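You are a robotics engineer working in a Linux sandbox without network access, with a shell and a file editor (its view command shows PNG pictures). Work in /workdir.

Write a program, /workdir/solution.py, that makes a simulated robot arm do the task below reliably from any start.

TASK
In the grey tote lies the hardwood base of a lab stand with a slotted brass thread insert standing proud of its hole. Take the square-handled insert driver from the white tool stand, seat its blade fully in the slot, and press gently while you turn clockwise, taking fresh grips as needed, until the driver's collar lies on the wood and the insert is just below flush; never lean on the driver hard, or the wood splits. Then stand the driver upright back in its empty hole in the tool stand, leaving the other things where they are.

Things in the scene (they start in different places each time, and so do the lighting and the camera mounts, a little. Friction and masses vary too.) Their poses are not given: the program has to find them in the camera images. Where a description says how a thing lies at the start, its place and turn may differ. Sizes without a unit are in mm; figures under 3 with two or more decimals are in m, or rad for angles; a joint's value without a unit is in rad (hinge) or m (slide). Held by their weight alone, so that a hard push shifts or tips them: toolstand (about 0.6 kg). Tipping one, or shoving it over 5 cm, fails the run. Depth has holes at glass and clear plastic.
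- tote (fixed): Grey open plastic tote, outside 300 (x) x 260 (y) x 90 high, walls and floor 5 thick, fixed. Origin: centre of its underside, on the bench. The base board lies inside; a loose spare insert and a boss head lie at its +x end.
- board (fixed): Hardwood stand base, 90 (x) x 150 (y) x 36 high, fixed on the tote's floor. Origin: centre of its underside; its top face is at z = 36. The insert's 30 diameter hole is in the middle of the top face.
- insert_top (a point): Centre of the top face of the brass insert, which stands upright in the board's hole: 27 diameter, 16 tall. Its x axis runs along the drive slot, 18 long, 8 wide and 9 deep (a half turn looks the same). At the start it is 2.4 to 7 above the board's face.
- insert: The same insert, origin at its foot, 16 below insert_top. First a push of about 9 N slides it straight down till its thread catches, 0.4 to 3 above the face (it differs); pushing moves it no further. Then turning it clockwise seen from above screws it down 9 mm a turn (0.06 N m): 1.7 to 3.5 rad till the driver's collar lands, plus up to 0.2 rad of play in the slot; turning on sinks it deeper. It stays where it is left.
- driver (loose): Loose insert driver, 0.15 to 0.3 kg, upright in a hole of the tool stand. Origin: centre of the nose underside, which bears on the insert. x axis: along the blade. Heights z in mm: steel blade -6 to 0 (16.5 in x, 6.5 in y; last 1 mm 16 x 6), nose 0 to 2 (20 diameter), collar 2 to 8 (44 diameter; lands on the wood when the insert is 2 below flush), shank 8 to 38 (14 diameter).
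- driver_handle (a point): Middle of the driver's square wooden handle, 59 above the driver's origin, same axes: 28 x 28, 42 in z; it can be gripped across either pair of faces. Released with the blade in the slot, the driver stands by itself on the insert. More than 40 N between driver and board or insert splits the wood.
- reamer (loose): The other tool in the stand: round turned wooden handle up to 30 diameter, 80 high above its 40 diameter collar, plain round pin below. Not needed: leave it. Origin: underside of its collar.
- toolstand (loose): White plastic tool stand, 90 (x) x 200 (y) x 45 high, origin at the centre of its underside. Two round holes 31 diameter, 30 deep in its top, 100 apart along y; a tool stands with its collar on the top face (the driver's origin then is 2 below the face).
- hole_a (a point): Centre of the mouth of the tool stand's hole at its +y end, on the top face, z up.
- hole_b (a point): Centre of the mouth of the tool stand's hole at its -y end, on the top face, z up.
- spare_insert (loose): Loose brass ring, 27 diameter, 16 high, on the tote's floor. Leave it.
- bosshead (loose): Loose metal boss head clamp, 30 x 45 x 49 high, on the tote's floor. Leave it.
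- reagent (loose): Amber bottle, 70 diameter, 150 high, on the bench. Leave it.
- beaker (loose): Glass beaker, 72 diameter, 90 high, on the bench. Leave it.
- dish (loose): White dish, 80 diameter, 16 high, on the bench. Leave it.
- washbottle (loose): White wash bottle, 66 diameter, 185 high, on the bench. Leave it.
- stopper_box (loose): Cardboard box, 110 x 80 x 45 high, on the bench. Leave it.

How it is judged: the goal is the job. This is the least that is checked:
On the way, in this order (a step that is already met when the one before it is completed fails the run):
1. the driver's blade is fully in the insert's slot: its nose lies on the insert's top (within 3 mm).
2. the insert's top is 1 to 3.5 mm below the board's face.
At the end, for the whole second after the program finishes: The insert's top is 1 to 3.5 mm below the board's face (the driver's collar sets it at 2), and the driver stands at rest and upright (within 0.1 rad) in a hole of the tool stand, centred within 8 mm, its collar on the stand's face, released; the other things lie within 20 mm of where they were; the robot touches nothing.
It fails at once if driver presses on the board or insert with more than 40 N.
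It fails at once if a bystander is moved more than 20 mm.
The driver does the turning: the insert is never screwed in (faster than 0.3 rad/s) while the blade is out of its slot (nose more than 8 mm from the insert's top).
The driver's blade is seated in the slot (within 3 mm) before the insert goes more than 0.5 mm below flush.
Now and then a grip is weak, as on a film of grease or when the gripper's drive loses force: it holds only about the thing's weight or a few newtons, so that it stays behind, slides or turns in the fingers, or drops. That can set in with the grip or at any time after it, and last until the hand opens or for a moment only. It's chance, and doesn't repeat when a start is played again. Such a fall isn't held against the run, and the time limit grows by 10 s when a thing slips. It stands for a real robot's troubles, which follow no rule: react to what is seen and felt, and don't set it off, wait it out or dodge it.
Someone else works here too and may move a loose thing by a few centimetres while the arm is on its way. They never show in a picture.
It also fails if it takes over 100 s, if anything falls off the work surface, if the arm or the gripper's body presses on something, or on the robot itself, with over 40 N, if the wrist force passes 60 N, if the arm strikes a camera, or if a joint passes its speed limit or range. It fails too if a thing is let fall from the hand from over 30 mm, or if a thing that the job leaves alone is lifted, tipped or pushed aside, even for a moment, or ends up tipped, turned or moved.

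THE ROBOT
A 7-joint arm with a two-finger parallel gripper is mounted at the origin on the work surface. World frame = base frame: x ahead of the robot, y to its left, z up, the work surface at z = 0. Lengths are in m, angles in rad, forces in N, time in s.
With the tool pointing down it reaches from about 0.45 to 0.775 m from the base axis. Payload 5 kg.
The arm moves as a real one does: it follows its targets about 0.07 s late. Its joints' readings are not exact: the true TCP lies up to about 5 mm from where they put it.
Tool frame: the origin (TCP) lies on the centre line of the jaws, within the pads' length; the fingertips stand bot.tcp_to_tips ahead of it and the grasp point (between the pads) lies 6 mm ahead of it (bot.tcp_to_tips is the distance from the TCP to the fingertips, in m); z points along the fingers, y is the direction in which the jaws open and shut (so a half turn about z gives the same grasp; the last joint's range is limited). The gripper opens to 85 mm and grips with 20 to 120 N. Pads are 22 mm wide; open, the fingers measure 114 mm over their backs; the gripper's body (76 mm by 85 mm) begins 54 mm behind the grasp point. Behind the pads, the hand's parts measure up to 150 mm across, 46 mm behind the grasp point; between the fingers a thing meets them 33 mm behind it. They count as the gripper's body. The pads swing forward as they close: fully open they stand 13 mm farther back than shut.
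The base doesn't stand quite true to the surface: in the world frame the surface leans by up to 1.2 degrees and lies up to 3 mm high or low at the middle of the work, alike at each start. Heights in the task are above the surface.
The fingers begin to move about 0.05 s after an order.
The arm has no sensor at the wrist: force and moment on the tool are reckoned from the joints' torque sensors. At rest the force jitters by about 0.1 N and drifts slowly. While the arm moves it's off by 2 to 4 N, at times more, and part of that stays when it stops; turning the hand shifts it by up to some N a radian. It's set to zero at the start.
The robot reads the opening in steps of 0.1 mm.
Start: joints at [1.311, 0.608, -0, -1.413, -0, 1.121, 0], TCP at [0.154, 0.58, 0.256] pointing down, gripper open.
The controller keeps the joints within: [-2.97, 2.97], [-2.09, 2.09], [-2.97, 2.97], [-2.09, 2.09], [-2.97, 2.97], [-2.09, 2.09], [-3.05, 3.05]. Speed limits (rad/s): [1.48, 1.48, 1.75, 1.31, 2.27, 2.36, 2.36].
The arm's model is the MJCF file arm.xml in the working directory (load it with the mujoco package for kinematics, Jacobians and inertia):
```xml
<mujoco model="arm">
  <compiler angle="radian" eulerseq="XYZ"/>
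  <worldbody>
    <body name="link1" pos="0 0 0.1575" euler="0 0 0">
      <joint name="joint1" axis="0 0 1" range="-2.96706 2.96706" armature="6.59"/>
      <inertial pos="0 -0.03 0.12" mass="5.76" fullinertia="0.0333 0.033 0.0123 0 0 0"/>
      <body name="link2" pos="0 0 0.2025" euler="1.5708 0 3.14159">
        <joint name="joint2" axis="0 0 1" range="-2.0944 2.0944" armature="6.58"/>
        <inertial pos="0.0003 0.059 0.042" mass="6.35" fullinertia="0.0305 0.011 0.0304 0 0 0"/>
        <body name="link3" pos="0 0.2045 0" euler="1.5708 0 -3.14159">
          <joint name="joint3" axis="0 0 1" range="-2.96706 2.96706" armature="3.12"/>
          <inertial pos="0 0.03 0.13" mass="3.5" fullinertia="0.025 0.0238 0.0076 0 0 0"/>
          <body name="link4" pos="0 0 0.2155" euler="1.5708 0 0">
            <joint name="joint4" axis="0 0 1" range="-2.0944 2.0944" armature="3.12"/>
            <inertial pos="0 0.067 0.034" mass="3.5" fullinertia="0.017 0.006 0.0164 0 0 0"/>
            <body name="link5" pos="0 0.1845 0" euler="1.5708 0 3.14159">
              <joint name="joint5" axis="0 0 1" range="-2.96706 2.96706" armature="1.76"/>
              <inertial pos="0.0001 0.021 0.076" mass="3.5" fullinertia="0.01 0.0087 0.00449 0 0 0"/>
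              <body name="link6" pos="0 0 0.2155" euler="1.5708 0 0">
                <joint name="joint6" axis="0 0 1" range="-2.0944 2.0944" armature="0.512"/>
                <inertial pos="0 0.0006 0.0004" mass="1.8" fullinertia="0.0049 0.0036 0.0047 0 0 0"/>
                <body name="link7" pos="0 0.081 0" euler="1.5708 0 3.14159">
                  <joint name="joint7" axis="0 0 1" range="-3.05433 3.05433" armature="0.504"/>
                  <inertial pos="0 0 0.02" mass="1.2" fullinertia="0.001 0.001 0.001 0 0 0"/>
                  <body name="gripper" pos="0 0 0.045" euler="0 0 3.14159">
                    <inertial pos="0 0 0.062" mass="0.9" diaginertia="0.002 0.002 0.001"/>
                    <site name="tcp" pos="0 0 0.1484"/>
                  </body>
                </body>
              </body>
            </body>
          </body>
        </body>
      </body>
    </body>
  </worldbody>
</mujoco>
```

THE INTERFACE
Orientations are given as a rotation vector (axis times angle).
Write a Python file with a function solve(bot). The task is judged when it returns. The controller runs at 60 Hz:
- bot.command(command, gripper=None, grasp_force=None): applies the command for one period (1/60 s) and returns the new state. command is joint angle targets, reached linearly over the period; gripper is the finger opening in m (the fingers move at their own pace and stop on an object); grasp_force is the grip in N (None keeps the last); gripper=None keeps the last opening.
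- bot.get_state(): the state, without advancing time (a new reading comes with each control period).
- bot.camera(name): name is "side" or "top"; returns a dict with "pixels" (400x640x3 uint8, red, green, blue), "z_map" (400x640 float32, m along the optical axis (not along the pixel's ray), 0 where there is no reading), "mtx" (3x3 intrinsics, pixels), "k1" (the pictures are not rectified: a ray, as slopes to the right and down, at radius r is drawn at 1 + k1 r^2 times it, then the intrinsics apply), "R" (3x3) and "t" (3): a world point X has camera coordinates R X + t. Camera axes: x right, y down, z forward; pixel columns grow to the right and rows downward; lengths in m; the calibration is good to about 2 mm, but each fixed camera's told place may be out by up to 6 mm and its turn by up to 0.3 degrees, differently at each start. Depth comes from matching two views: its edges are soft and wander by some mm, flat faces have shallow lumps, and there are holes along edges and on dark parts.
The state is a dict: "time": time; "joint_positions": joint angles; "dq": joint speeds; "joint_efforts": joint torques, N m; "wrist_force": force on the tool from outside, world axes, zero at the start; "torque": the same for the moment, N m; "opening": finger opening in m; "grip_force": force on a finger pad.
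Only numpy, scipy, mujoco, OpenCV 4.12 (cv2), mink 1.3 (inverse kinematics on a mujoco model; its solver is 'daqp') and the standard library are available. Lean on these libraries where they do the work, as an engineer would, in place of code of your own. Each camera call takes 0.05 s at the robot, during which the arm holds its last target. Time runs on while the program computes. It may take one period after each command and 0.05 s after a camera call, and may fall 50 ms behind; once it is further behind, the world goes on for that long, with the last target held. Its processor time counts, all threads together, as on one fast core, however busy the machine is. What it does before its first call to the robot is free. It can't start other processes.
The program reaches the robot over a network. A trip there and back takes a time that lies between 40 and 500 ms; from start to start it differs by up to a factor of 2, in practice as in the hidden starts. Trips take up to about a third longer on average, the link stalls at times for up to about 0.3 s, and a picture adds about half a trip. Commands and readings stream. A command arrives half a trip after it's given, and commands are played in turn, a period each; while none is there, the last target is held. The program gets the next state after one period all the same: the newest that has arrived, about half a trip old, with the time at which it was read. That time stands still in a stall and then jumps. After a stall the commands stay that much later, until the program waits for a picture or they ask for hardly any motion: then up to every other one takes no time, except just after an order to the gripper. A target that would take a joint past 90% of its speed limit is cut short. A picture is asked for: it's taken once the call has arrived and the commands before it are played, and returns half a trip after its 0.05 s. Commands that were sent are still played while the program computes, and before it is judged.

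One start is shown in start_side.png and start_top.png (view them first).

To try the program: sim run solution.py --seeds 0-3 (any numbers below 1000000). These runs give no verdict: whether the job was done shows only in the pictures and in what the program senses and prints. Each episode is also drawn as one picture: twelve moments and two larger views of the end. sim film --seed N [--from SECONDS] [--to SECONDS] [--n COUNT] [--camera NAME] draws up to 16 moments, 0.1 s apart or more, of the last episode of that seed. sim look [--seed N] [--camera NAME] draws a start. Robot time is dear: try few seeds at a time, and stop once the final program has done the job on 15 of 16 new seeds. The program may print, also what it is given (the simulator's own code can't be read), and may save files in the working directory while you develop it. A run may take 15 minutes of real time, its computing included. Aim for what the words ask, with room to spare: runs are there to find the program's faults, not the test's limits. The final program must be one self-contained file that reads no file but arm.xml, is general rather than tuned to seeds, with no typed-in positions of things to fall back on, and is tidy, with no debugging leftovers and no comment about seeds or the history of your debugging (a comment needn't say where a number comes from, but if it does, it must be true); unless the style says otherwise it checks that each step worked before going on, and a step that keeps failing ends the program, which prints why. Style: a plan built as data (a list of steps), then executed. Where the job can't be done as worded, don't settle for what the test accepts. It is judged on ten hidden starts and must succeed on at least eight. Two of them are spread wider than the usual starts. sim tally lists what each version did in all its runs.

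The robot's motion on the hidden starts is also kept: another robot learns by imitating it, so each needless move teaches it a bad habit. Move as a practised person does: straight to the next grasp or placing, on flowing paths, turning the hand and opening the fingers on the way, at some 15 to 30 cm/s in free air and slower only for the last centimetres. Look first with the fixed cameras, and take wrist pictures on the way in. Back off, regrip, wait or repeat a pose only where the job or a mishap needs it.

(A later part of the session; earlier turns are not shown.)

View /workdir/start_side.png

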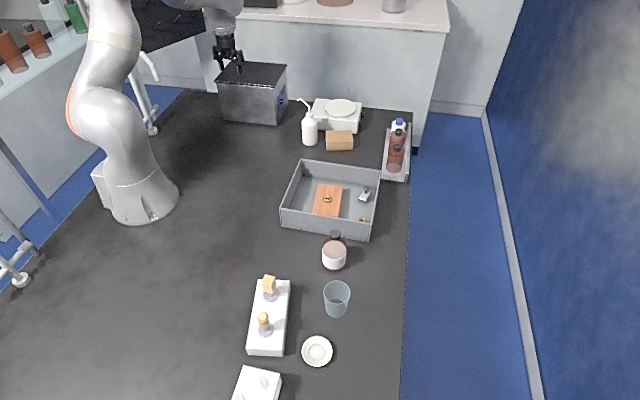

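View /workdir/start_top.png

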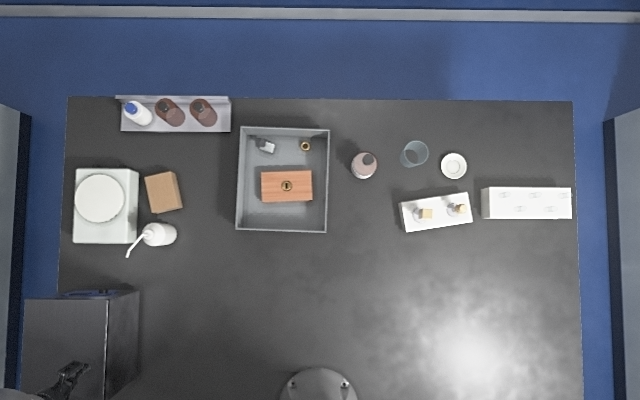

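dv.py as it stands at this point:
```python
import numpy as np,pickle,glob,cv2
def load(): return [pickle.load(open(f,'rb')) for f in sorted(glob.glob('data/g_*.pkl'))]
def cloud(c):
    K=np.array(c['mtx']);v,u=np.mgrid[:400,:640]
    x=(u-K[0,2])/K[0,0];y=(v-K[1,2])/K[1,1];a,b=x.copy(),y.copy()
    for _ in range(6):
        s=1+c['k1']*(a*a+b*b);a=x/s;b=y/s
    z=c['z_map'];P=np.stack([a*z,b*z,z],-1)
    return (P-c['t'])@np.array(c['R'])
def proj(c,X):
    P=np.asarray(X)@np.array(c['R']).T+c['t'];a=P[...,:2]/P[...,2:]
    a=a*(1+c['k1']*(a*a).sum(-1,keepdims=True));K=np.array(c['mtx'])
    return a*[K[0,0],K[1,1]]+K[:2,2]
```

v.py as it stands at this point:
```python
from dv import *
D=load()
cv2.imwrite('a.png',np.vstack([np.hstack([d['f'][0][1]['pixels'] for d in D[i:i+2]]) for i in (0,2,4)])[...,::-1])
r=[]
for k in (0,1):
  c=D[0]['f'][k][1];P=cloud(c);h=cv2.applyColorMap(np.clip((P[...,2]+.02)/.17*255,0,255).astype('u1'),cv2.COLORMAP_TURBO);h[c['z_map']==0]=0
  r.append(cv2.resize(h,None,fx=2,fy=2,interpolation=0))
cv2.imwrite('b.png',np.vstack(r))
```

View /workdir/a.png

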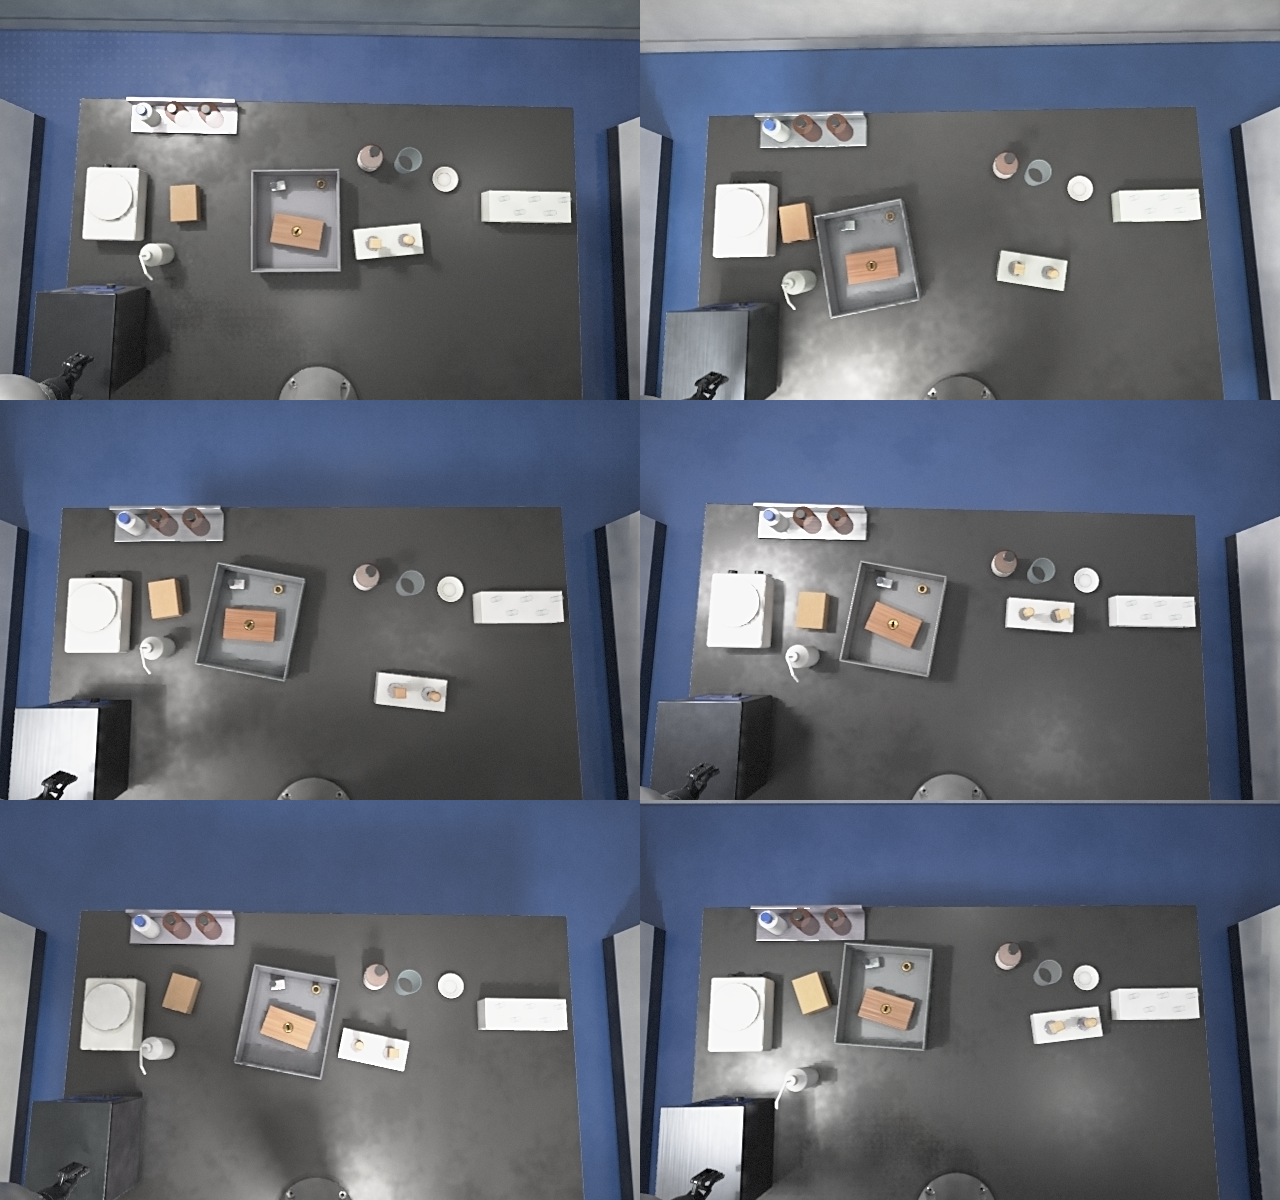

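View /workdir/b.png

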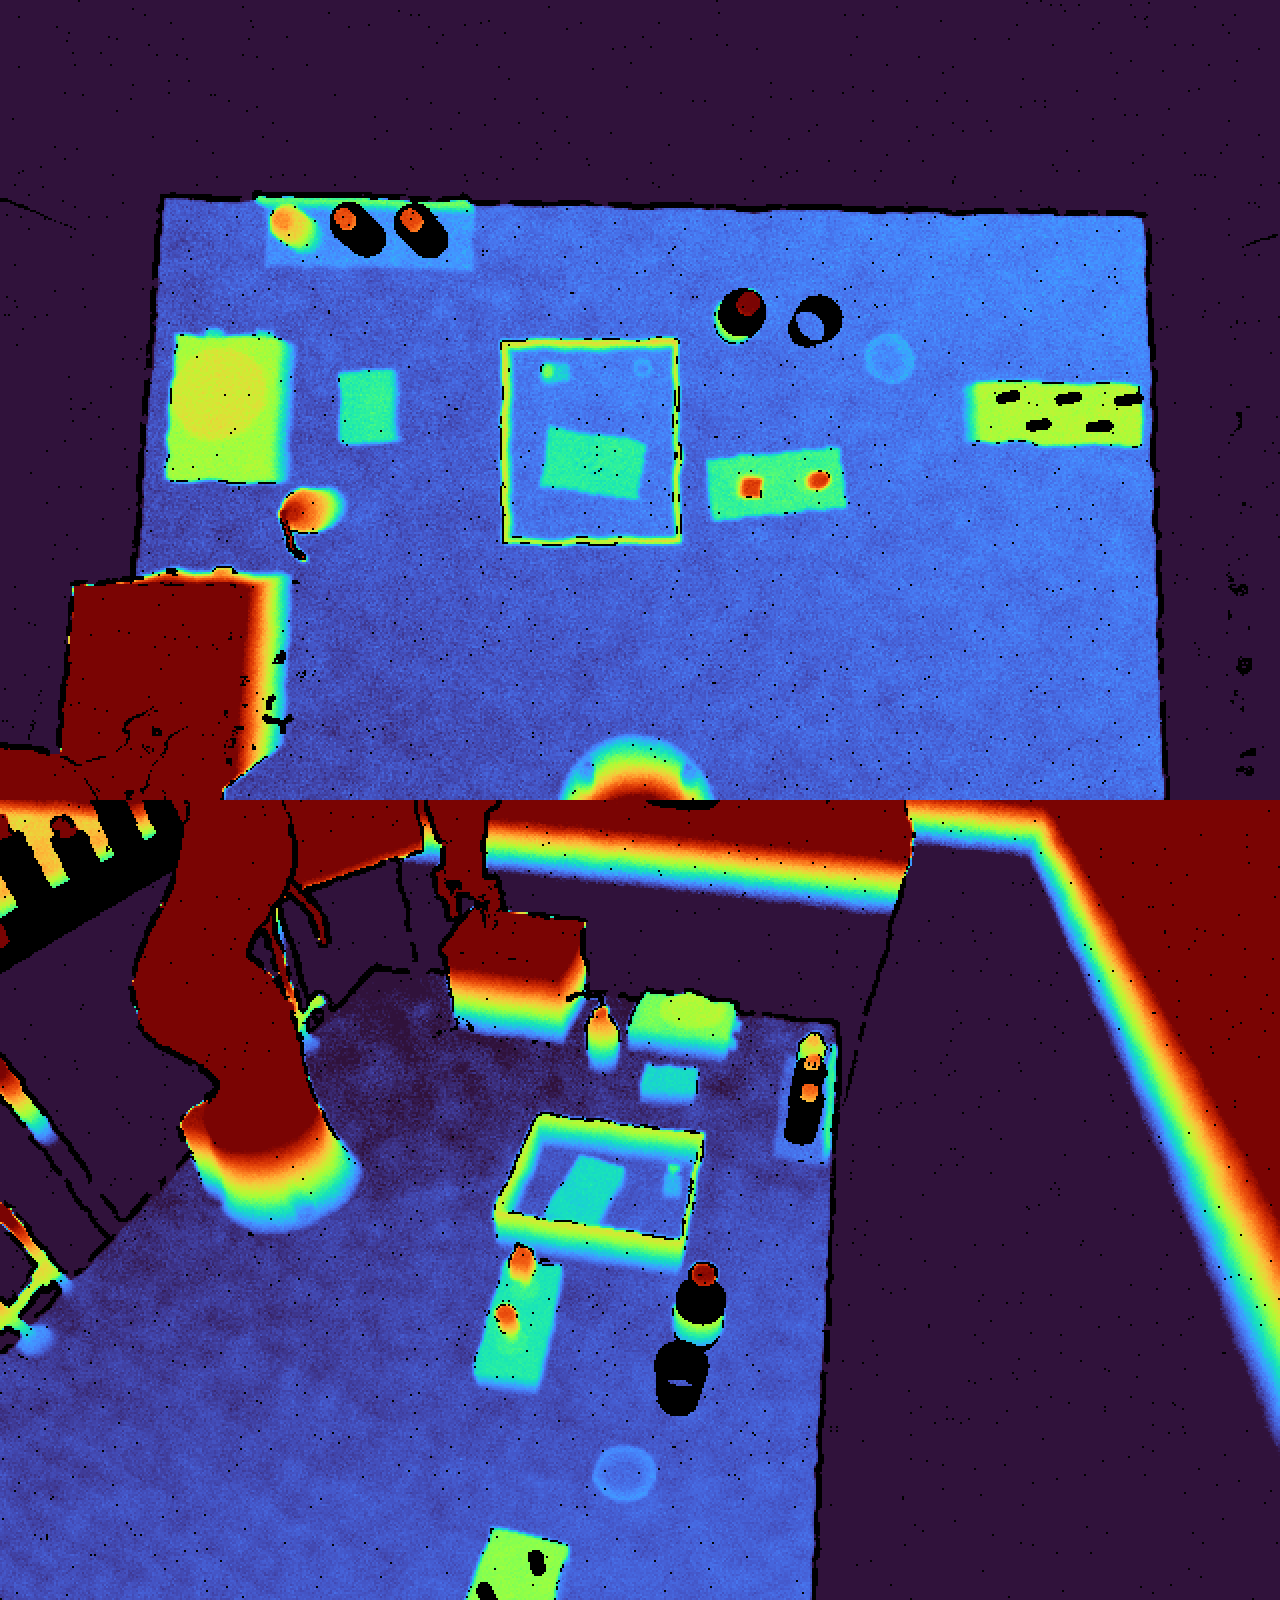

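```bash
cd /workdir; cat > v.py <<'E'
from dv import *
D=load()
ins=[(297,231),(231,266),(249,224),(253,224),(288,227),(247,209)]
st=[(389,241),(392,271),(411,292),(401,215),(374,249),(427,225)]
def crop(im,p,w,h,f): 
    return cv2.resize(cv2.getRectSubPix(im,(w,h),(round(p[0])+.5,round(p[1])+.5)),None,fx=f,fy=f,interpolation=cv2.INTER_NEAREST)
A=[];B=[]
for d,i,s in zip(D,ins,st):
    t=d['f'][0][1];sd=d['f'][1][1];P=cloud(t)
    X=P[i[1],i[0]+1];S=P[s[1],s[0]]+[0,0,.03]
    A.append(np.hstack([crop(d['f'][k][1]['pixels'],i,20,20,12) for k in(0,2,4)]+[crop(d['f'][k][1]['pixels'],proj(sd,X),20,20,12) for k in(1,3)]))
    B.append(np.hstack([crop(t['pixels'],s,80,100,5),crop(sd['pixels'],proj(sd,S),70,100,5)]))
    print(X,S,np.std(t['pixels'].astype(float)-d['f'][2][1]['pixels']),np.median(abs(t['z_map']-d['f'][2][1]['z_map'])))
cv2.imwrite('a.png',np.vstack(A)[...,::-1]);cv2.imwrite('b.png',np.vstack([np.hstack(B[i:i+2]) for i in(0,2,4)])[...,::-1])
E
python v.py
```

View /workdir/a.png

View /workdir/b.png

```text
[0.53013612 0.06897824 0.04139721] [ 0.50628159 -0.20662078  0.0777048 ] 2.360020723584525 0.0032108426
[0.44833734 0.26330948 0.02556767] [ 0.42383624 -0.22067073  0.06088725] 2.139830186228851 0.0032869577
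[0.57663149 0.18817954 0.03420183] [ 0.37365299 -0.28577473  0.07279568] 2.3799090874238455 0.003179431
[0.57324452 0.17849834 0.04029715] [ 0.60851538 -0.27192746  0.07000604] 2.331911601248496 0.0032989979
[0.56496411 0.09161925 0.03511133] [ 0.50103466 -0.16706441  0.0694478 ] 2.210645684584425 0.003327787
[0.61138009 0.19956039 0.03335276] [ 0.55410595 -0.34190445  0.07246326] 2.3990152750483467 0.00322932
```

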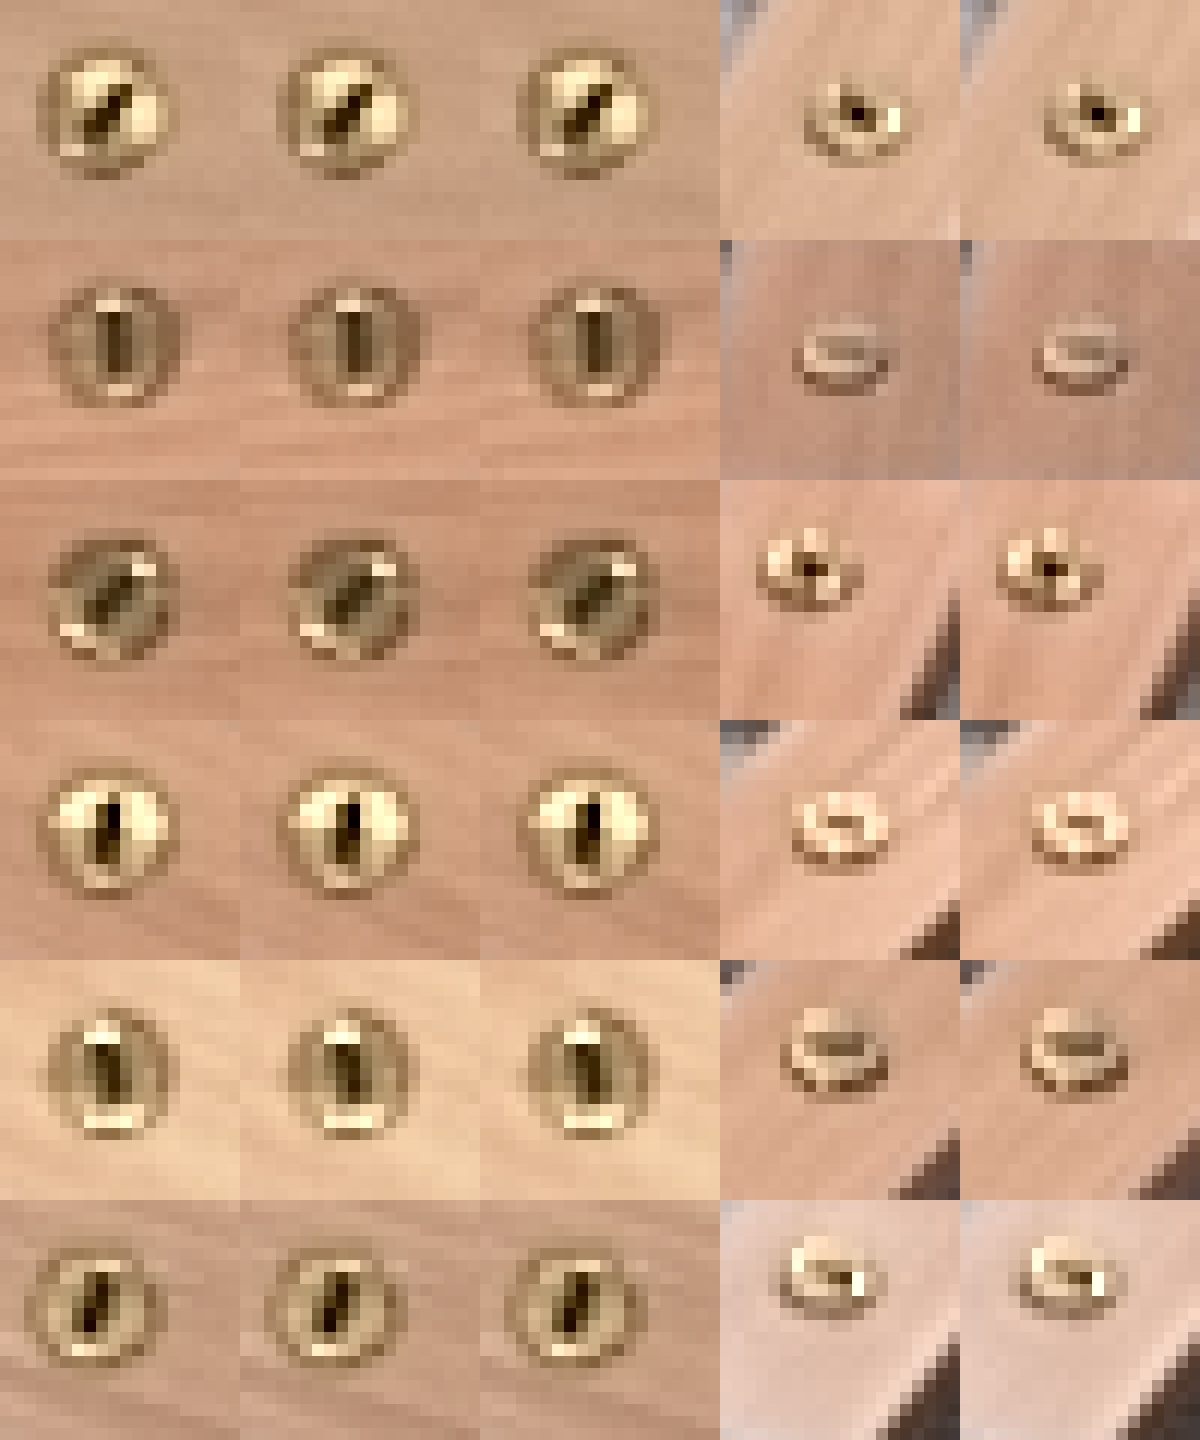

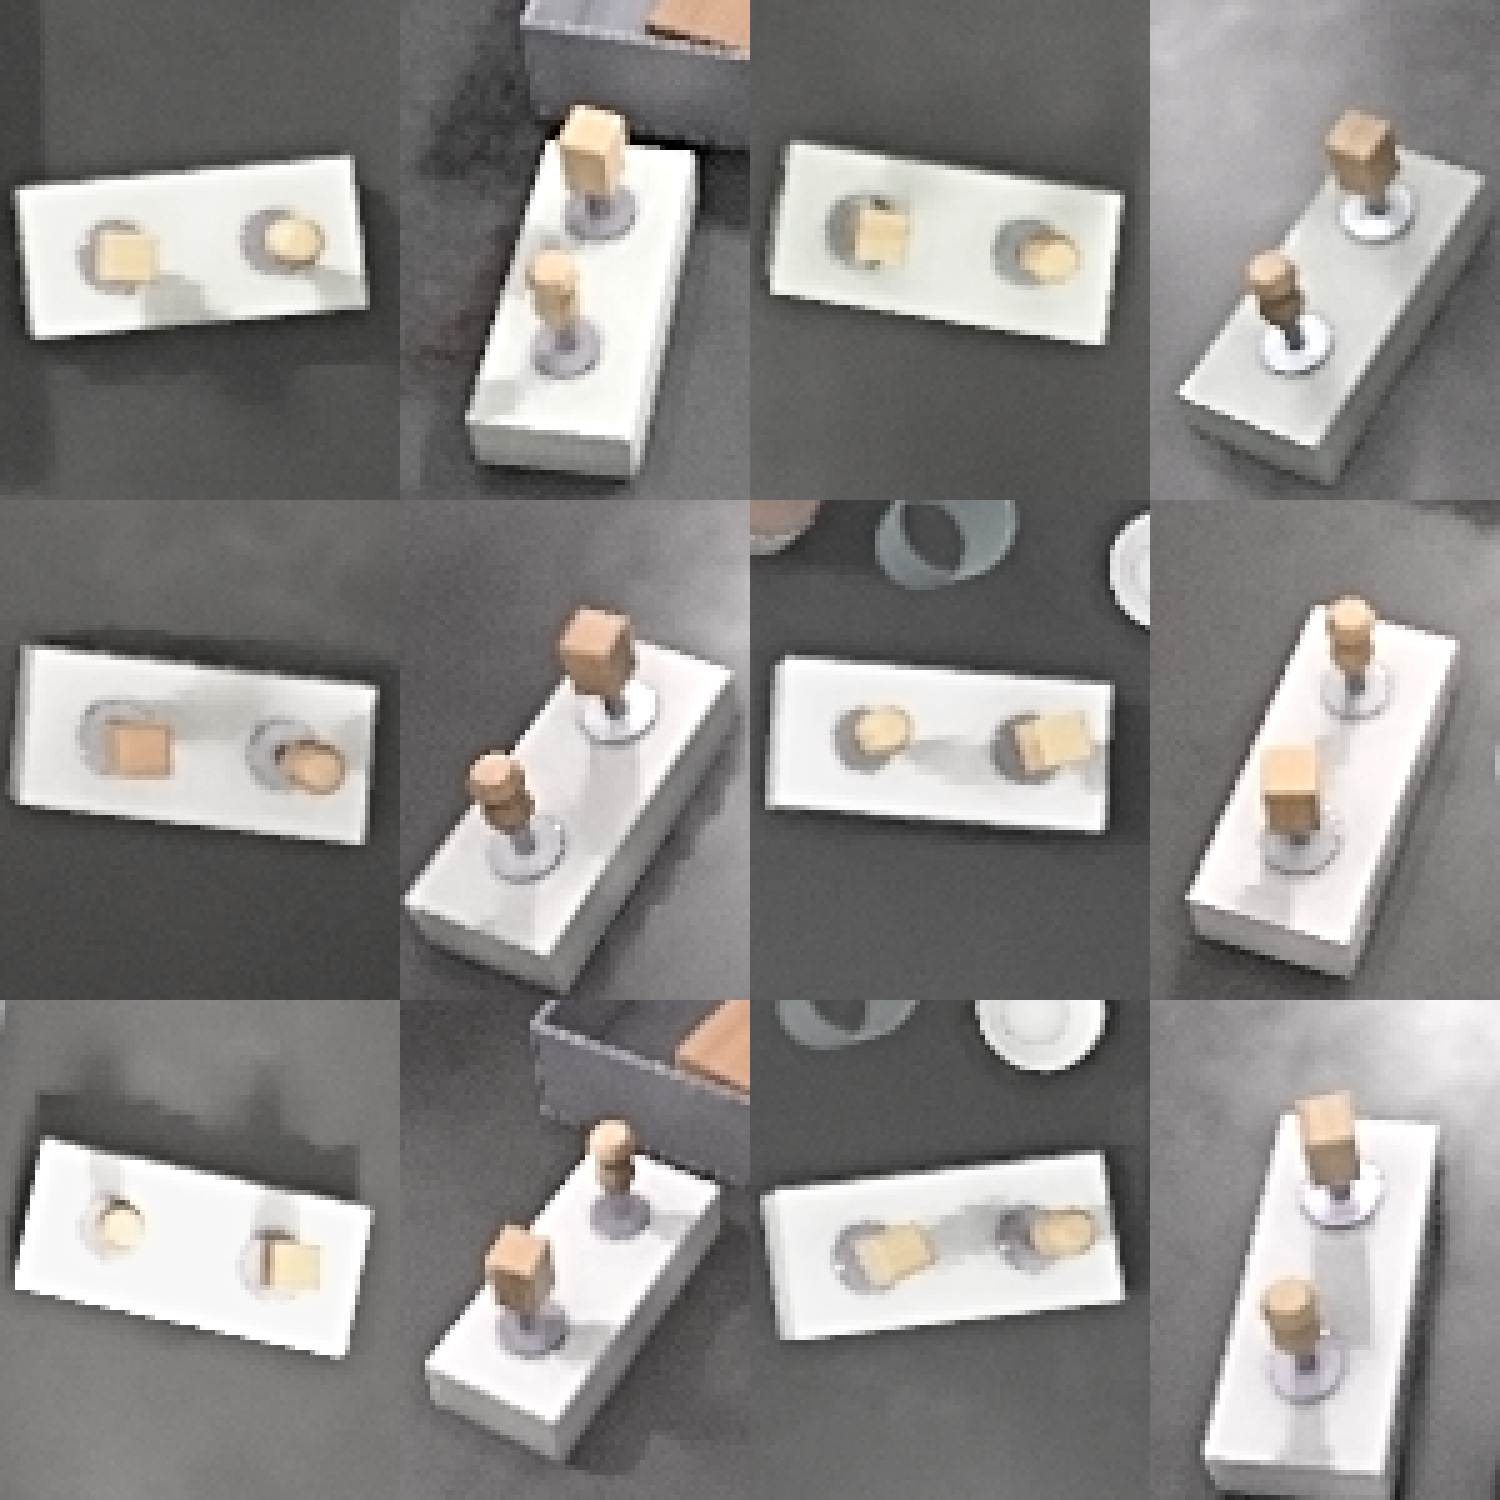

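```bash
cd /workdir; cat > v.py <<'E'
from dv import *
np.set_printoptions(precision=2,suppress=True)
D=load();R=[]
for d in D:
  r=[]
  for n,c in d['f'][:4]:
    P=cloud(c);m=(c['z_map']>0)&(abs(P[...,2])<.03)&(P[...,0]>.2)&(P[...,0]<.8)&(abs(P[...,1])<.5)
    p=P[m];A=np.c_[p[:,0]-.55,p[:,1],np.ones(len(p))];k=np.ones(len(p),bool)
    for t in(.012,.008,.006,.006):
        w=np.linalg.lstsq(A[k],p[k,2],rcond=None)[0];k=abs(A@w-p[:,2])<t
    print(n,np.degrees(w[:2]),'%.1f %.1f'%(w[2]*1e3,np.std((A@w-p[:,2])[k])*1e3),end=' | ')
    H=P[...,2]-w[0]*(P[...,0]-.55)-w[1]*P[...,1]-w[2];ok=((abs(H)<.012)&(c['z_map']>0))*1.
    H=cv2.GaussianBlur(H*ok,(0,0),3)/(cv2.GaussianBlur(ok,(0,0),3)+1e-6)
    r.append(cv2.applyColorMap(np.clip((H+.004)/.008*255,0,255).astype('u1'),cv2.COLORMAP_TURBO)*ok[...,None].astype('u1'))
  print();R.append(np.hstack([r[0],r[2],r[1]]))
cv2.imwrite('a.png',np.vstack(R[:3]))
im=D[0]['f'][0][1]['pixels'];print(im[222:234,385:400:3,1].T);print(im[210:224,290].T)
E
python v.py
```

View /workdir/a.png

```text
top [ 0.55 -0.45] 1.1 2.6 | side [ 0.61 -0.55] -7.7 2.3 | top [ 0.55 -0.45] 1.1 2.6 | side [ 0.61 -0.55] -7.7 2.3 | 
top [0.41 0.1 ] -11.3 2.6 | side [ 0.39 -0.26] -5.7 2.2 | top [0.41 0.09] -11.3 2.6 | side [ 0.39 -0.23] -5.5 2.2 | 
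top [ 0.58 -0.13] -4.6 2.6 | side [ 0.31 -0.08] -0.6 2.2 | top [ 0.6  -0.12] -4.6 2.6 | side [ 0.31 -0.09] -0.6 2.2 | 
top [ 0.78 -0.2 ] -1.8 2.6 | side [ 0.89 -0.13] -8.7 2.2 | top [ 0.77 -0.2 ] -1.9 2.6 | side [ 0.88 -0.12] -8.6 2.3 | 
top [ 0.5  -0.26] -7.7 2.6 | side [ 0.45 -0.09] -6.0 2.3 | top [ 0.52 -0.25] -7.7 2.6 | side [ 0.47 -0.12] -6.1 2.3 | 
top [ 0.63 -0.19] -6.9 2.6 | side [ 0.66 -0.05] 2.1 2.2 | top [ 0.65 -0.18] -6.8 2.6 | side [ 0.64 -0.07] 2.1 2.2 | 
[[ 82  78  71  64 146 255 249 243 240 239 240 239]
 [ 86  78  70  88 185 255 248 243 240 241 240 240]
 [ 83  73  66 121 239 252 246 243 241 241 241 242]
 [ 79  71  67 141 255 250 245 242 241 241 241 241]
 [ 78  71  76 169 255 248 243 241 240 241 240 241]]
[[173 167 167 166 169 176 198 201 204 205 202 199 193 197]
 [171 164 162 157 155 154 169 167 166 165 162 159 153 157]
 [174 167 164 155 148 140 149 142 139 137 134 131 125 129]]
```

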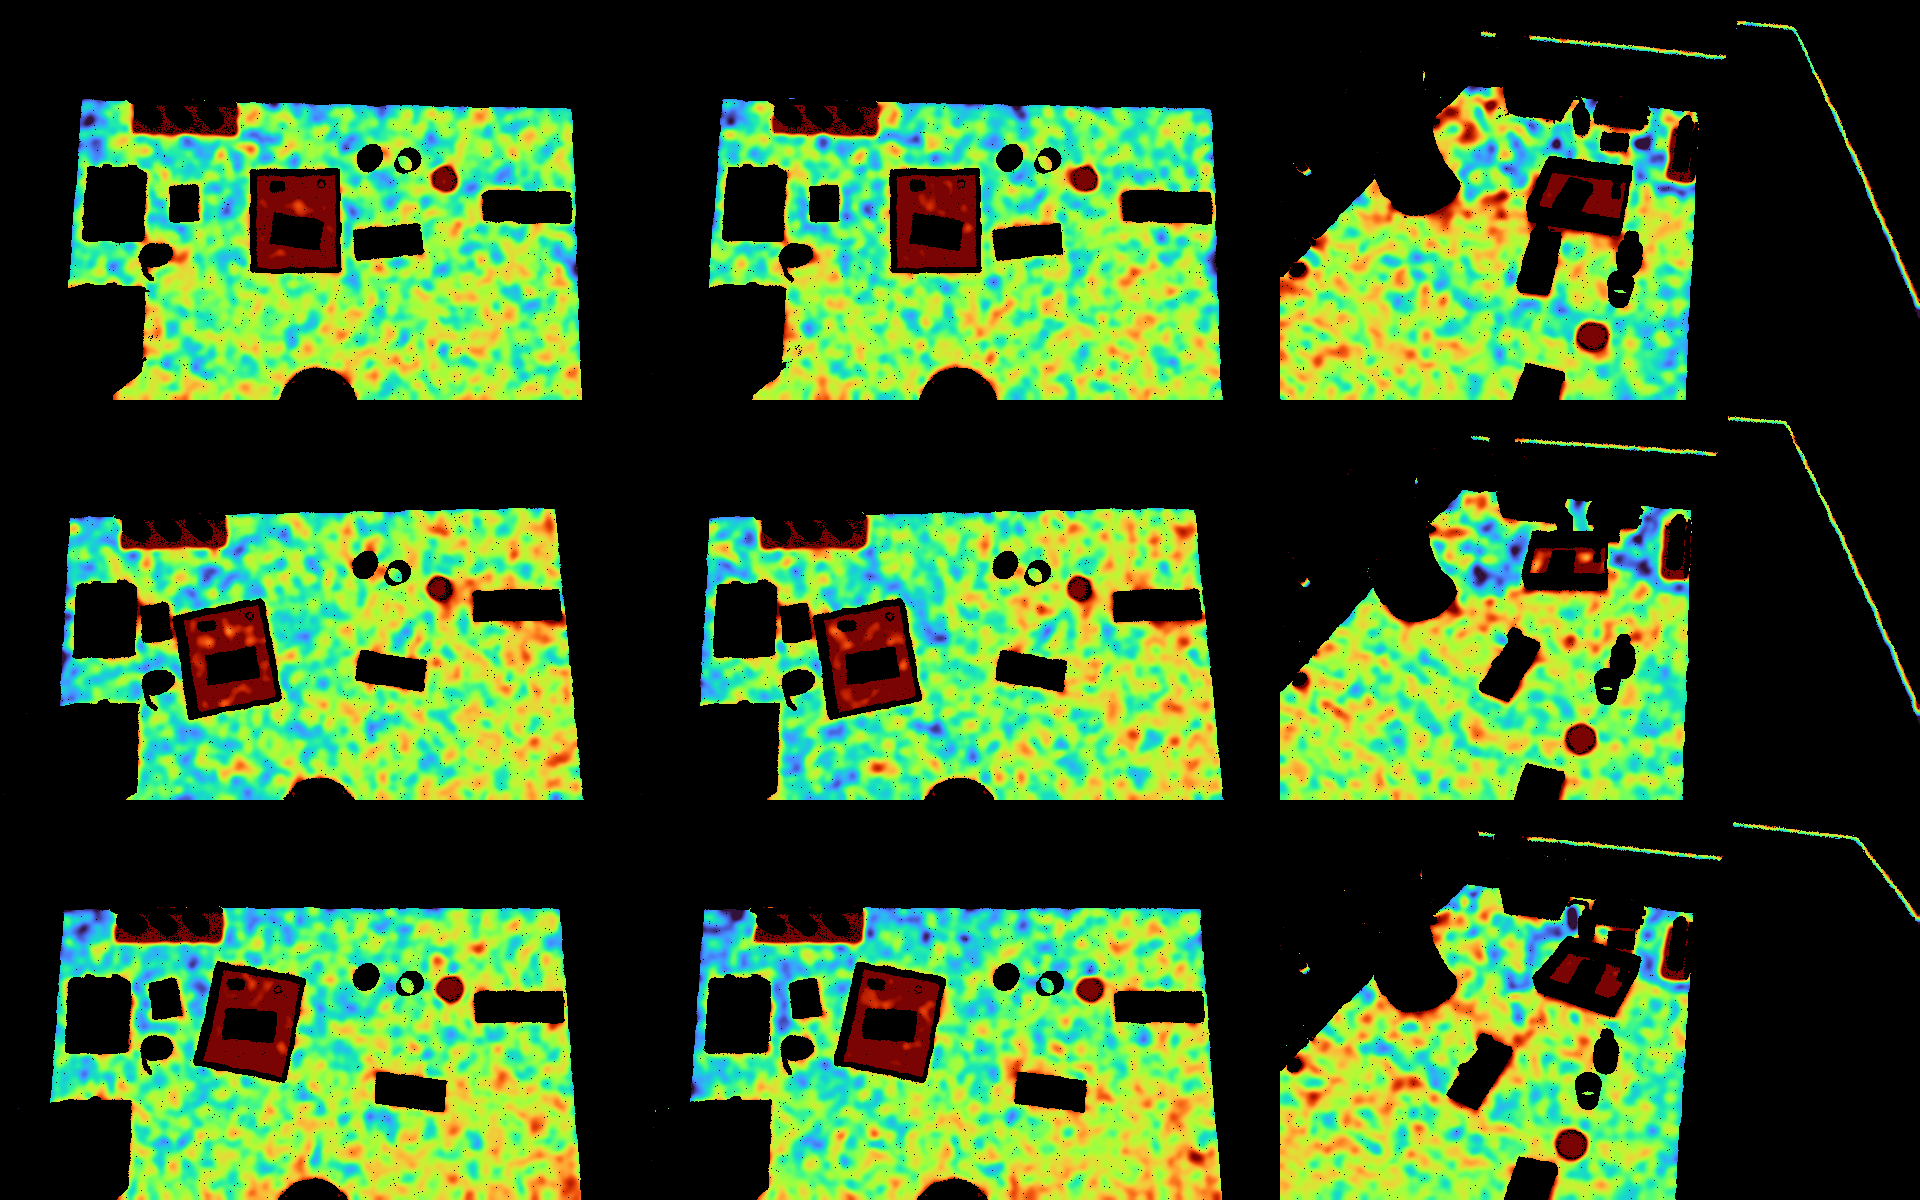

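```bash
cd /workdir; cat > p1_vision.py <<'E'
"""Drive a slotted thread insert home with the insert driver and put the driver back."""
import cv2
import mujoco
import numpy as np
from scipy.optimize import least_squares
from scipy.spatial.transform import Rotation

cv2.setNumThreads(1)

MM = 1e-3
DT = 1 / 60

# Sizes from the task description.
BOARD_SIZE, BOARD_TOP = (90 * MM, 150 * MM), 41 * MM
STAND_SIZE, STAND_TOP = (90 * MM, 200 * MM), 45 * MM
HOLE_Y = 50 * MM
BLADE = 6 * MM
COLLAR_Z = 2 * MM
HANDLE_Z = 59 * MM
HANDLE_WIDTH = 28 * MM
LEAD = 9 * MM / (2 * np.pi)


class StepFailed(Exception):
    """A step's check did not pass."""


def wrap(angle, period):
    return (angle + period / 2) % period - period / 2


def rot(vector):
    return cv2.Rodrigues(np.asarray(vector, float))[0]


def rot_z(angle):
    return rot([0, 0, angle])


def unit(vector):
    return vector / np.linalg.norm(vector)


# ---------------------------------------------------------------- pictures

class View:
    """One picture, with its camera's pose (R, t) in the frame that is worked in."""

    def __init__(self, shot, pose=None):
        self.rgb, self.depth, self.k1 = shot["pixels"], shot["z_map"], shot["k1"]
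        mtx = np.asarray(shot["mtx"])
        self.focal, self.middle = mtx[[0, 1], [0, 1]], mtx[:2, 2]
        self.R, self.t = pose or (np.asarray(shot["R"]), np.asarray(shot["t"]))
        self.ycc = cv2.cvtColor(self.rgb, cv2.COLOR_RGB2YCrCb).astype(np.float32) - np.float32([0, 128, 128])

    @property
    def eye(self):
        return -self.R.T @ self.t

    def project(self, points):
        p = points @ self.R.T + self.t
        slope = p[..., :2] / p[..., 2:]
        return slope * (1 + self.k1 * (slope ** 2).sum(-1, keepdims=True)) * self.focal + self.middle

    def cloud(self, stride=1):
        """The point seen at each pixel; NaN where there is no depth."""
        z = self.depth[::stride, ::stride]
        v, u = np.indices(z.shape, dtype=np.float32) * stride
        a, b = (u - self.middle[0]) / self.focal[0], (v - self.middle[1]) / self.focal[1]
        drawn, scale = a * a + b * b, 1.0
        for _ in range(3):
            scale = 1 + self.k1 * drawn / scale ** 2
        z = np.where(z > 0, z, np.nan)
        return (np.stack([a / scale * z, b / scale * z, z], -1) - self.t) @ self.R

    def level(self):
        """Change to a frame whose plane z = 0 is the bench as this camera's depth shows it."""
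        p = self.cloud(3).reshape(-1, 3)
        p = p[(abs(p[:, 2]) < 0.03) & (p[:, 0] > 0.2) & (np.hypot(p[:, 0], p[:, 1]) < 0.85)]
        terms, keep = np.c_[p[:, :2], np.ones(len(p))], slice(None)
        for band in (12 * MM, 8 * MM, 5 * MM, 5 * MM):
            plane = np.linalg.lstsq(terms[keep], p[keep, 2], rcond=None)[0]
            keep = abs(terms @ plane - p[:, 2]) < band
        self.R, self.t = self.R @ rot([plane[1], -plane[0], 0]), self.t + self.R[:, 2] * plane[2]
        return self


RING = np.array([[np.cos(a), np.sin(a), 0] for a in np.arange(16) * np.pi / 8]) * 1.013
SQUARE = np.array([[1, 1, 0], [-1, 1, 0], [-1, -1, 0], [1, -1, 0]]) / 2
UP = np.array([0, 0, 1.0])


class Patch:
    """A window of a picture, to which a drawing of simple solids is fitted.

    A solid is a list of faces, each given as the share of every pixel that it covers. The faces'
    colours are solved for, so the fit does not depend on the lighting.
    """

    def __init__(self, view, points, margin=3):
        self.view = view
        px = view.project(np.asarray(points))
        size = view.depth.shape[::-1]
        low = np.clip(np.floor(px.min(0)) - margin, 0, size).astype(int)
        high = np.clip(np.ceil(px.max(0)) + margin + 1, 0, size).astype(int)
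        if (high - low).min() < 4:
            raise StepFailed("what I look for is outside the picture")
        self.window = np.s_[low[1]:high[1], low[0]:high[0]]
        v, u = np.mgrid[self.window]
        self.shape = u.shape
        self.grid = np.float32([u.ravel(), v.ravel(), np.ones(u.size)])
        self.colour = view.ycc[self.window].reshape(-1, 3).T
        self.use = np.ones(u.size, bool)

    def inside(self, points):
        """How far each pixel lies inside the outline of the points, in pixels."""
        hull = cv2.convexHull(np.float32(self.view.project(points)))[:, 0]
        edge = np.concatenate([hull[1:], hull[:1]]) - hull
        normal = edge[:, ::-1] * np.float32([-1, 1]) / (np.hypot(*edge.T)[:, None] + 1e-9)
        return (np.column_stack([normal, -(normal * hull).sum(1)]) @ self.grid).min(0)

    def cover(self, points):
        return np.clip(0.5 + self.inside(points) / 1.2, 0, 1)

    def box(self, origin, axes, size, z0, z1):
        low, high = (origin + (SQUARE * [*size, 0] + UP * z) @ axes.T for z in (z0, z1))
        centre = (low + high).mean(0) / 2
        faces = [high, low] + [np.array([low[i - 1], low[i], high[i], high[i - 1]]) for i in range(4)]
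        eye, whole = self.view.eye, self.cover(np.vstack([low, high]))
        seen = [self.cover(f) for f in faces if (f.mean(0) - centre) @ (eye - f[0]) > 0]
        share = whole / (sum(seen) + 1e-6)
        return [face * share for face in seen]

    def cylinder(self, origin, axes, diameter, z0, z1):
        low, high = (origin + (RING * diameter / 2 + UP * z) @ axes.T for z in (z0, z1))
        top = self.cover(high)
        return [top, np.maximum(self.cover(np.vstack([low, high])) - top, 0)]

    def blur(self, layers, sigma):
        stack = np.ascontiguousarray(layers.T).reshape(*self.shape, -1)
        return cv2.GaussianBlur(stack, (7, 7), sigma, borderType=cv2.BORDER_REPLICATE).reshape(-1, len(layers)).T

    def residual(self, solids, weight):
        """Picture minus best coloured drawing; the solids are listed from front to back."""
        free, layers = np.ones(self.grid.shape[1], np.float32), []
        for faces in solids:
            layers += [face * free for face in faces]
            free = free * np.clip(1 - sum(faces), 0, 1)
        layers = np.array(layers + [free])
        # The camera sharpens brightness and blurs colour.
        soft = self.blur(layers, 1.2)
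        rows = []
        for basis, seen in ((1.5 * layers - 0.5 * soft, self.colour[:1]), (soft, 2 * self.colour[1:])):
            basis, seen = basis[:, self.use] * weight, seen[:, self.use] * weight
            colours = np.linalg.solve(basis @ basis.T + 1e-3 * np.eye(len(basis)), basis @ seen.T)
            rows.append(seen - colours.T @ basis)
        return np.vstack(rows)

    def fit(self, draw, start, steps, rounds=6, outlier=20.0):
        """Robust Gauss-Newton fit of draw's parameters; returns them and the misfit per pixel."""
        x, steps = np.array(start, float), np.asarray(steps, float)
        weight = np.ones(self.use.sum())
        for _ in range(rounds):
            solids = draw(x)
            base = self.residual(solids, weight)
            slopes = np.array([(self.residual(draw(x + d), weight) - base).ravel() for d in np.diag(steps)])
            move = -np.linalg.solve(slopes @ slopes.T + np.eye(len(x)), slopes @ base.ravel())
            move *= min(1.3, 12 / (abs(move).max() + 1e-9))
            x += move * steps
            error = self.residual(draw(x), weight) / weight
            weight = 1 / np.sqrt(1 + (error ** 2).sum(0) / outlier ** 2)
            if abs(move).max() < 0.3:
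                break
        self.error = error
        return x, outlier * np.sqrt(-2 * np.log(weight).mean())


def block(origin, axes, size, z0, z1):
    return np.vstack([origin + (SQUARE * [*size, 0] + UP * z) @ axes.T for z in (z0, z1)])


def driver_solids(patch, origin, axes):
    return [patch.box(origin, axes, (HANDLE_WIDTH,) * 2, 38 * MM, 80 * MM),
            patch.cylinder(origin, axes, 14 * MM, 8 * MM, 38 * MM),
            patch.cylinder(origin, axes, 44 * MM, COLLAR_Z, 8 * MM)]


def hole(stand, side):
    """Mouth of one of the holes of a stand at pose (x, y, z, yaw) of its top face."""
    return stand[:3] + rot_z(stand[3]) @ [0, side * HOLE_Y, 0]


def find_slab(view, cloud, size, top, wooden):
    """Rough pose (x, y, z, yaw) of the level rectangle of this size and height, from depth."""
    redness = view.ycc[..., 1] - view.ycc[..., 2]
    mask = (abs(cloud[..., 2] - top) < 11 * MM) & ((redness > 14) == wooden)
    mask = cv2.morphologyEx(np.uint8(mask), cv2.MORPH_CLOSE, np.ones((3, 3)))
    mask = cv2.morphologyEx(mask, cv2.MORPH_OPEN, np.ones((5, 5)))
    count, labels, stats, _ = cv2.connectedComponentsWithStats(mask)
    best, pose = 45 * MM, None
    for label in range(1, count):
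        if stats[label, cv2.CC_STAT_AREA] < 200:
            continue
        points = cloud[labels == label]
        points = points[abs(points[:, 2] - top) < 11 * MM]
        points = view.eye + (points - view.eye) * (top - view.eye[2]) / (points[:, 2:] - view.eye[2])
        centre, (a, b), degrees = cv2.minAreaRect(np.float32(points[:, :2]))
        misfit = abs(min(a, b) - size[0]) + abs(max(a, b) - size[1])
        if misfit < best:
            best, pose = misfit, np.array([*centre, top, wrap(np.radians(degrees + 90 * (a > b)), np.pi)])
    return pose


def fit_slab(view, pose, size, thickness, hidden, free_height=False):
    """Refine a box's pose on its outline, leaving out the pixels that are marked hidden."""
    corners = block(pose[:3], rot_z(pose[3]), size, -thickness, 0)
    patch = Patch(view, corners, 5)
    patch.use = (patch.inside(corners) > -5) & (abs(patch.inside(corners[4:])) < 5) & ~hidden[patch.window].ravel()
    ray = unit(pose[:3] - view.eye)

    def place(x):
        return pose + [x[0], x[1], 0, x[2]] + np.r_[ray * x[3:].sum(), 0]

    def draw(x):
        p = place(x)
        return [patch.box(p[:3], rot_z(p[3]), size, -thickness, 0)]

    steps = [0.3 * MM, 0.3 * MM, 0.004, 3 * MM][:3 + free_height]
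    x, misfit = patch.fit(draw, np.zeros(len(steps)), steps, 8)
    DBG.append(patch)
    return place(x), misfit


def raised(cloud, height):
    return cv2.dilate(np.uint8(cloud[..., 2] > height), np.ones((5, 5))) > 0
DBG=[]
E
cat > v.py <<'E'
from dv import load
from p1_vision import *
import time
np.set_printoptions(precision=1,suppress=True,linewidth=200)
def show(ps,name,f=4,per=4):
    T=[]
    for p in ps:
        e=np.zeros(p.use.shape);e[p.use]=p.error[0]
        e=np.where(p.use,np.clip(128+e*3,0,255),0).reshape(p.shape).astype('u1')
        T.append(cv2.resize(np.hstack([p.view.rgb[p.window][...,::-1],np.dstack([e]*3)]),None,fx=f,fy=f,interpolation=0))
    h=max(t.shape[0] for t in T);w=max(t.shape[1] for t in T)
    o=np.zeros((h*-(-len(T)//per),w*per,3),'u1')
    for i,t in enumerate(T): o[i//per*h:,i%per*w:][:t.shape[0],:t.shape[1]]=t
    cv2.imwrite(name,o)
if __name__=='__main__':
  for d in load():
    for n,c in d['f'][:2]:
        t=time.process_time();v=View(c).level();P=v.cloud()
        b=find_slab(v,P,BOARD_SIZE,BOARD_TOP,True);s=find_slab(v,P,STAND_SIZE,STAND_TOP,False);t1=time.process_time()
        hid=raised(P,.062)
        b2,m=fit_slab(v,b,BOARD_SIZE,.036,hid,True);s2,m2=fit_slab(v,s,STAND_SIZE,.045,hid,True)
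        print(n,b2*1e3,(b2-b)*1e3,round(m),s2*1e3,(s2-s)*1e3,round(m2),'%.2f %.2f'%(t1-t,time.process_time()-t1))
  show(DBG,'a.png',2)
E
export OMP_NUM_THREADS=1 OPENBLAS_NUM_THREADS=1; python v.py
```

View /workdir/a.png

```text
top [ 531.5   73.2   47.2 -135.9] [ 1.8 -1.   6.2 -7.8] 14 [ 506.9 -201.9   58.3  118.7] [ 1.   1.1 13.3  8.8] 12 0.03 0.03
side [ 535.9   69.4   49.6 -140.1] [  2.5  -5.7   8.6 -22. ] 16 [ 512.  -207.2   56.4  121.9] [ 2.3 -1.9 11.4 -7.1] 13 0.01 0.03
top [449.8 263.3  48.  140.3] [-0.7 -1.1  7.   2.1] 15 [ 427.7 -216.4   61.5 -177.1] [ 0.9  1.3 16.5  4.5] 9 0.01 0.02
side [462.2 229.7  58.7 112.1] [  4.7 -24.8  17.7 -46.9] 16 [ 435.2 -233.2   51.7 -178.9] [  0.1  -1.4   6.7 -15.6] 11 0.01 0.03
top [574.2 189.7  47.1 -78.8] [-0.9 -0.1  6.1  2.9] 15 [ 375.6 -284.7   52.7 -122.7] [-0.4 -0.7  7.7 19.5] 11 0.01 0.03
side [571.6 171.2  55.4 -79.6] [ 2.2 -8.  14.4  5.7] 17 [ 376.8 -295.5   57.7 -124. ] [ 3.5 -4.  12.7 11.8] 13 0.01 0.03
top [ 574.1  182.4   36.1 -386.9] [ 1.7  0.1 -4.9 11.1] 17 [ 610.2 -266.5   55.   -65.8] [ 0.3  0.9 10.   8.6] 10 0.01 0.02
side [ 575.5  175.5   54.1 -381.9] [  5.2  -4.7  13.1 -34.5] 17 [ 612.9 -270.6   59.7  -63. ] [ 3.1 -3.  14.7 -5.2] 12 0.01 0.04
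top [ 564.9   95.1   42.8 -335.7] [ 0.9  0.6  1.8 -9.3] 13 [ 501.  -161.    70.4 -197.2] [  0.3   1.6  25.4 -13.1] 12 0.01 0.03
side [ 570.8   71.4   66.3 -324.8] [  6.6 -21.6  25.3 -16.9] 9 [ 507.  -175.4   61.3 -189.6] [ 5.  -7.4 16.3  4.8] 11 0.01 0.03
top [ 612.3  206.2   44.8 -319. ] [-2.3  0.8  3.8 17.1] 17 [ 555.4 -341.    56.8  101.6] [ 0.3  1.  11.8  1.1] 10 0.01 0.03
side [ 613.6  192.3   51.2 -312.9] [ -0.   -9.6  10.2 -34.2] 18 [ 560.7 -350.3   55.3  111.3] [ 1.5 -2.4 10.3 -7.4] 16 0.01 0.03
```

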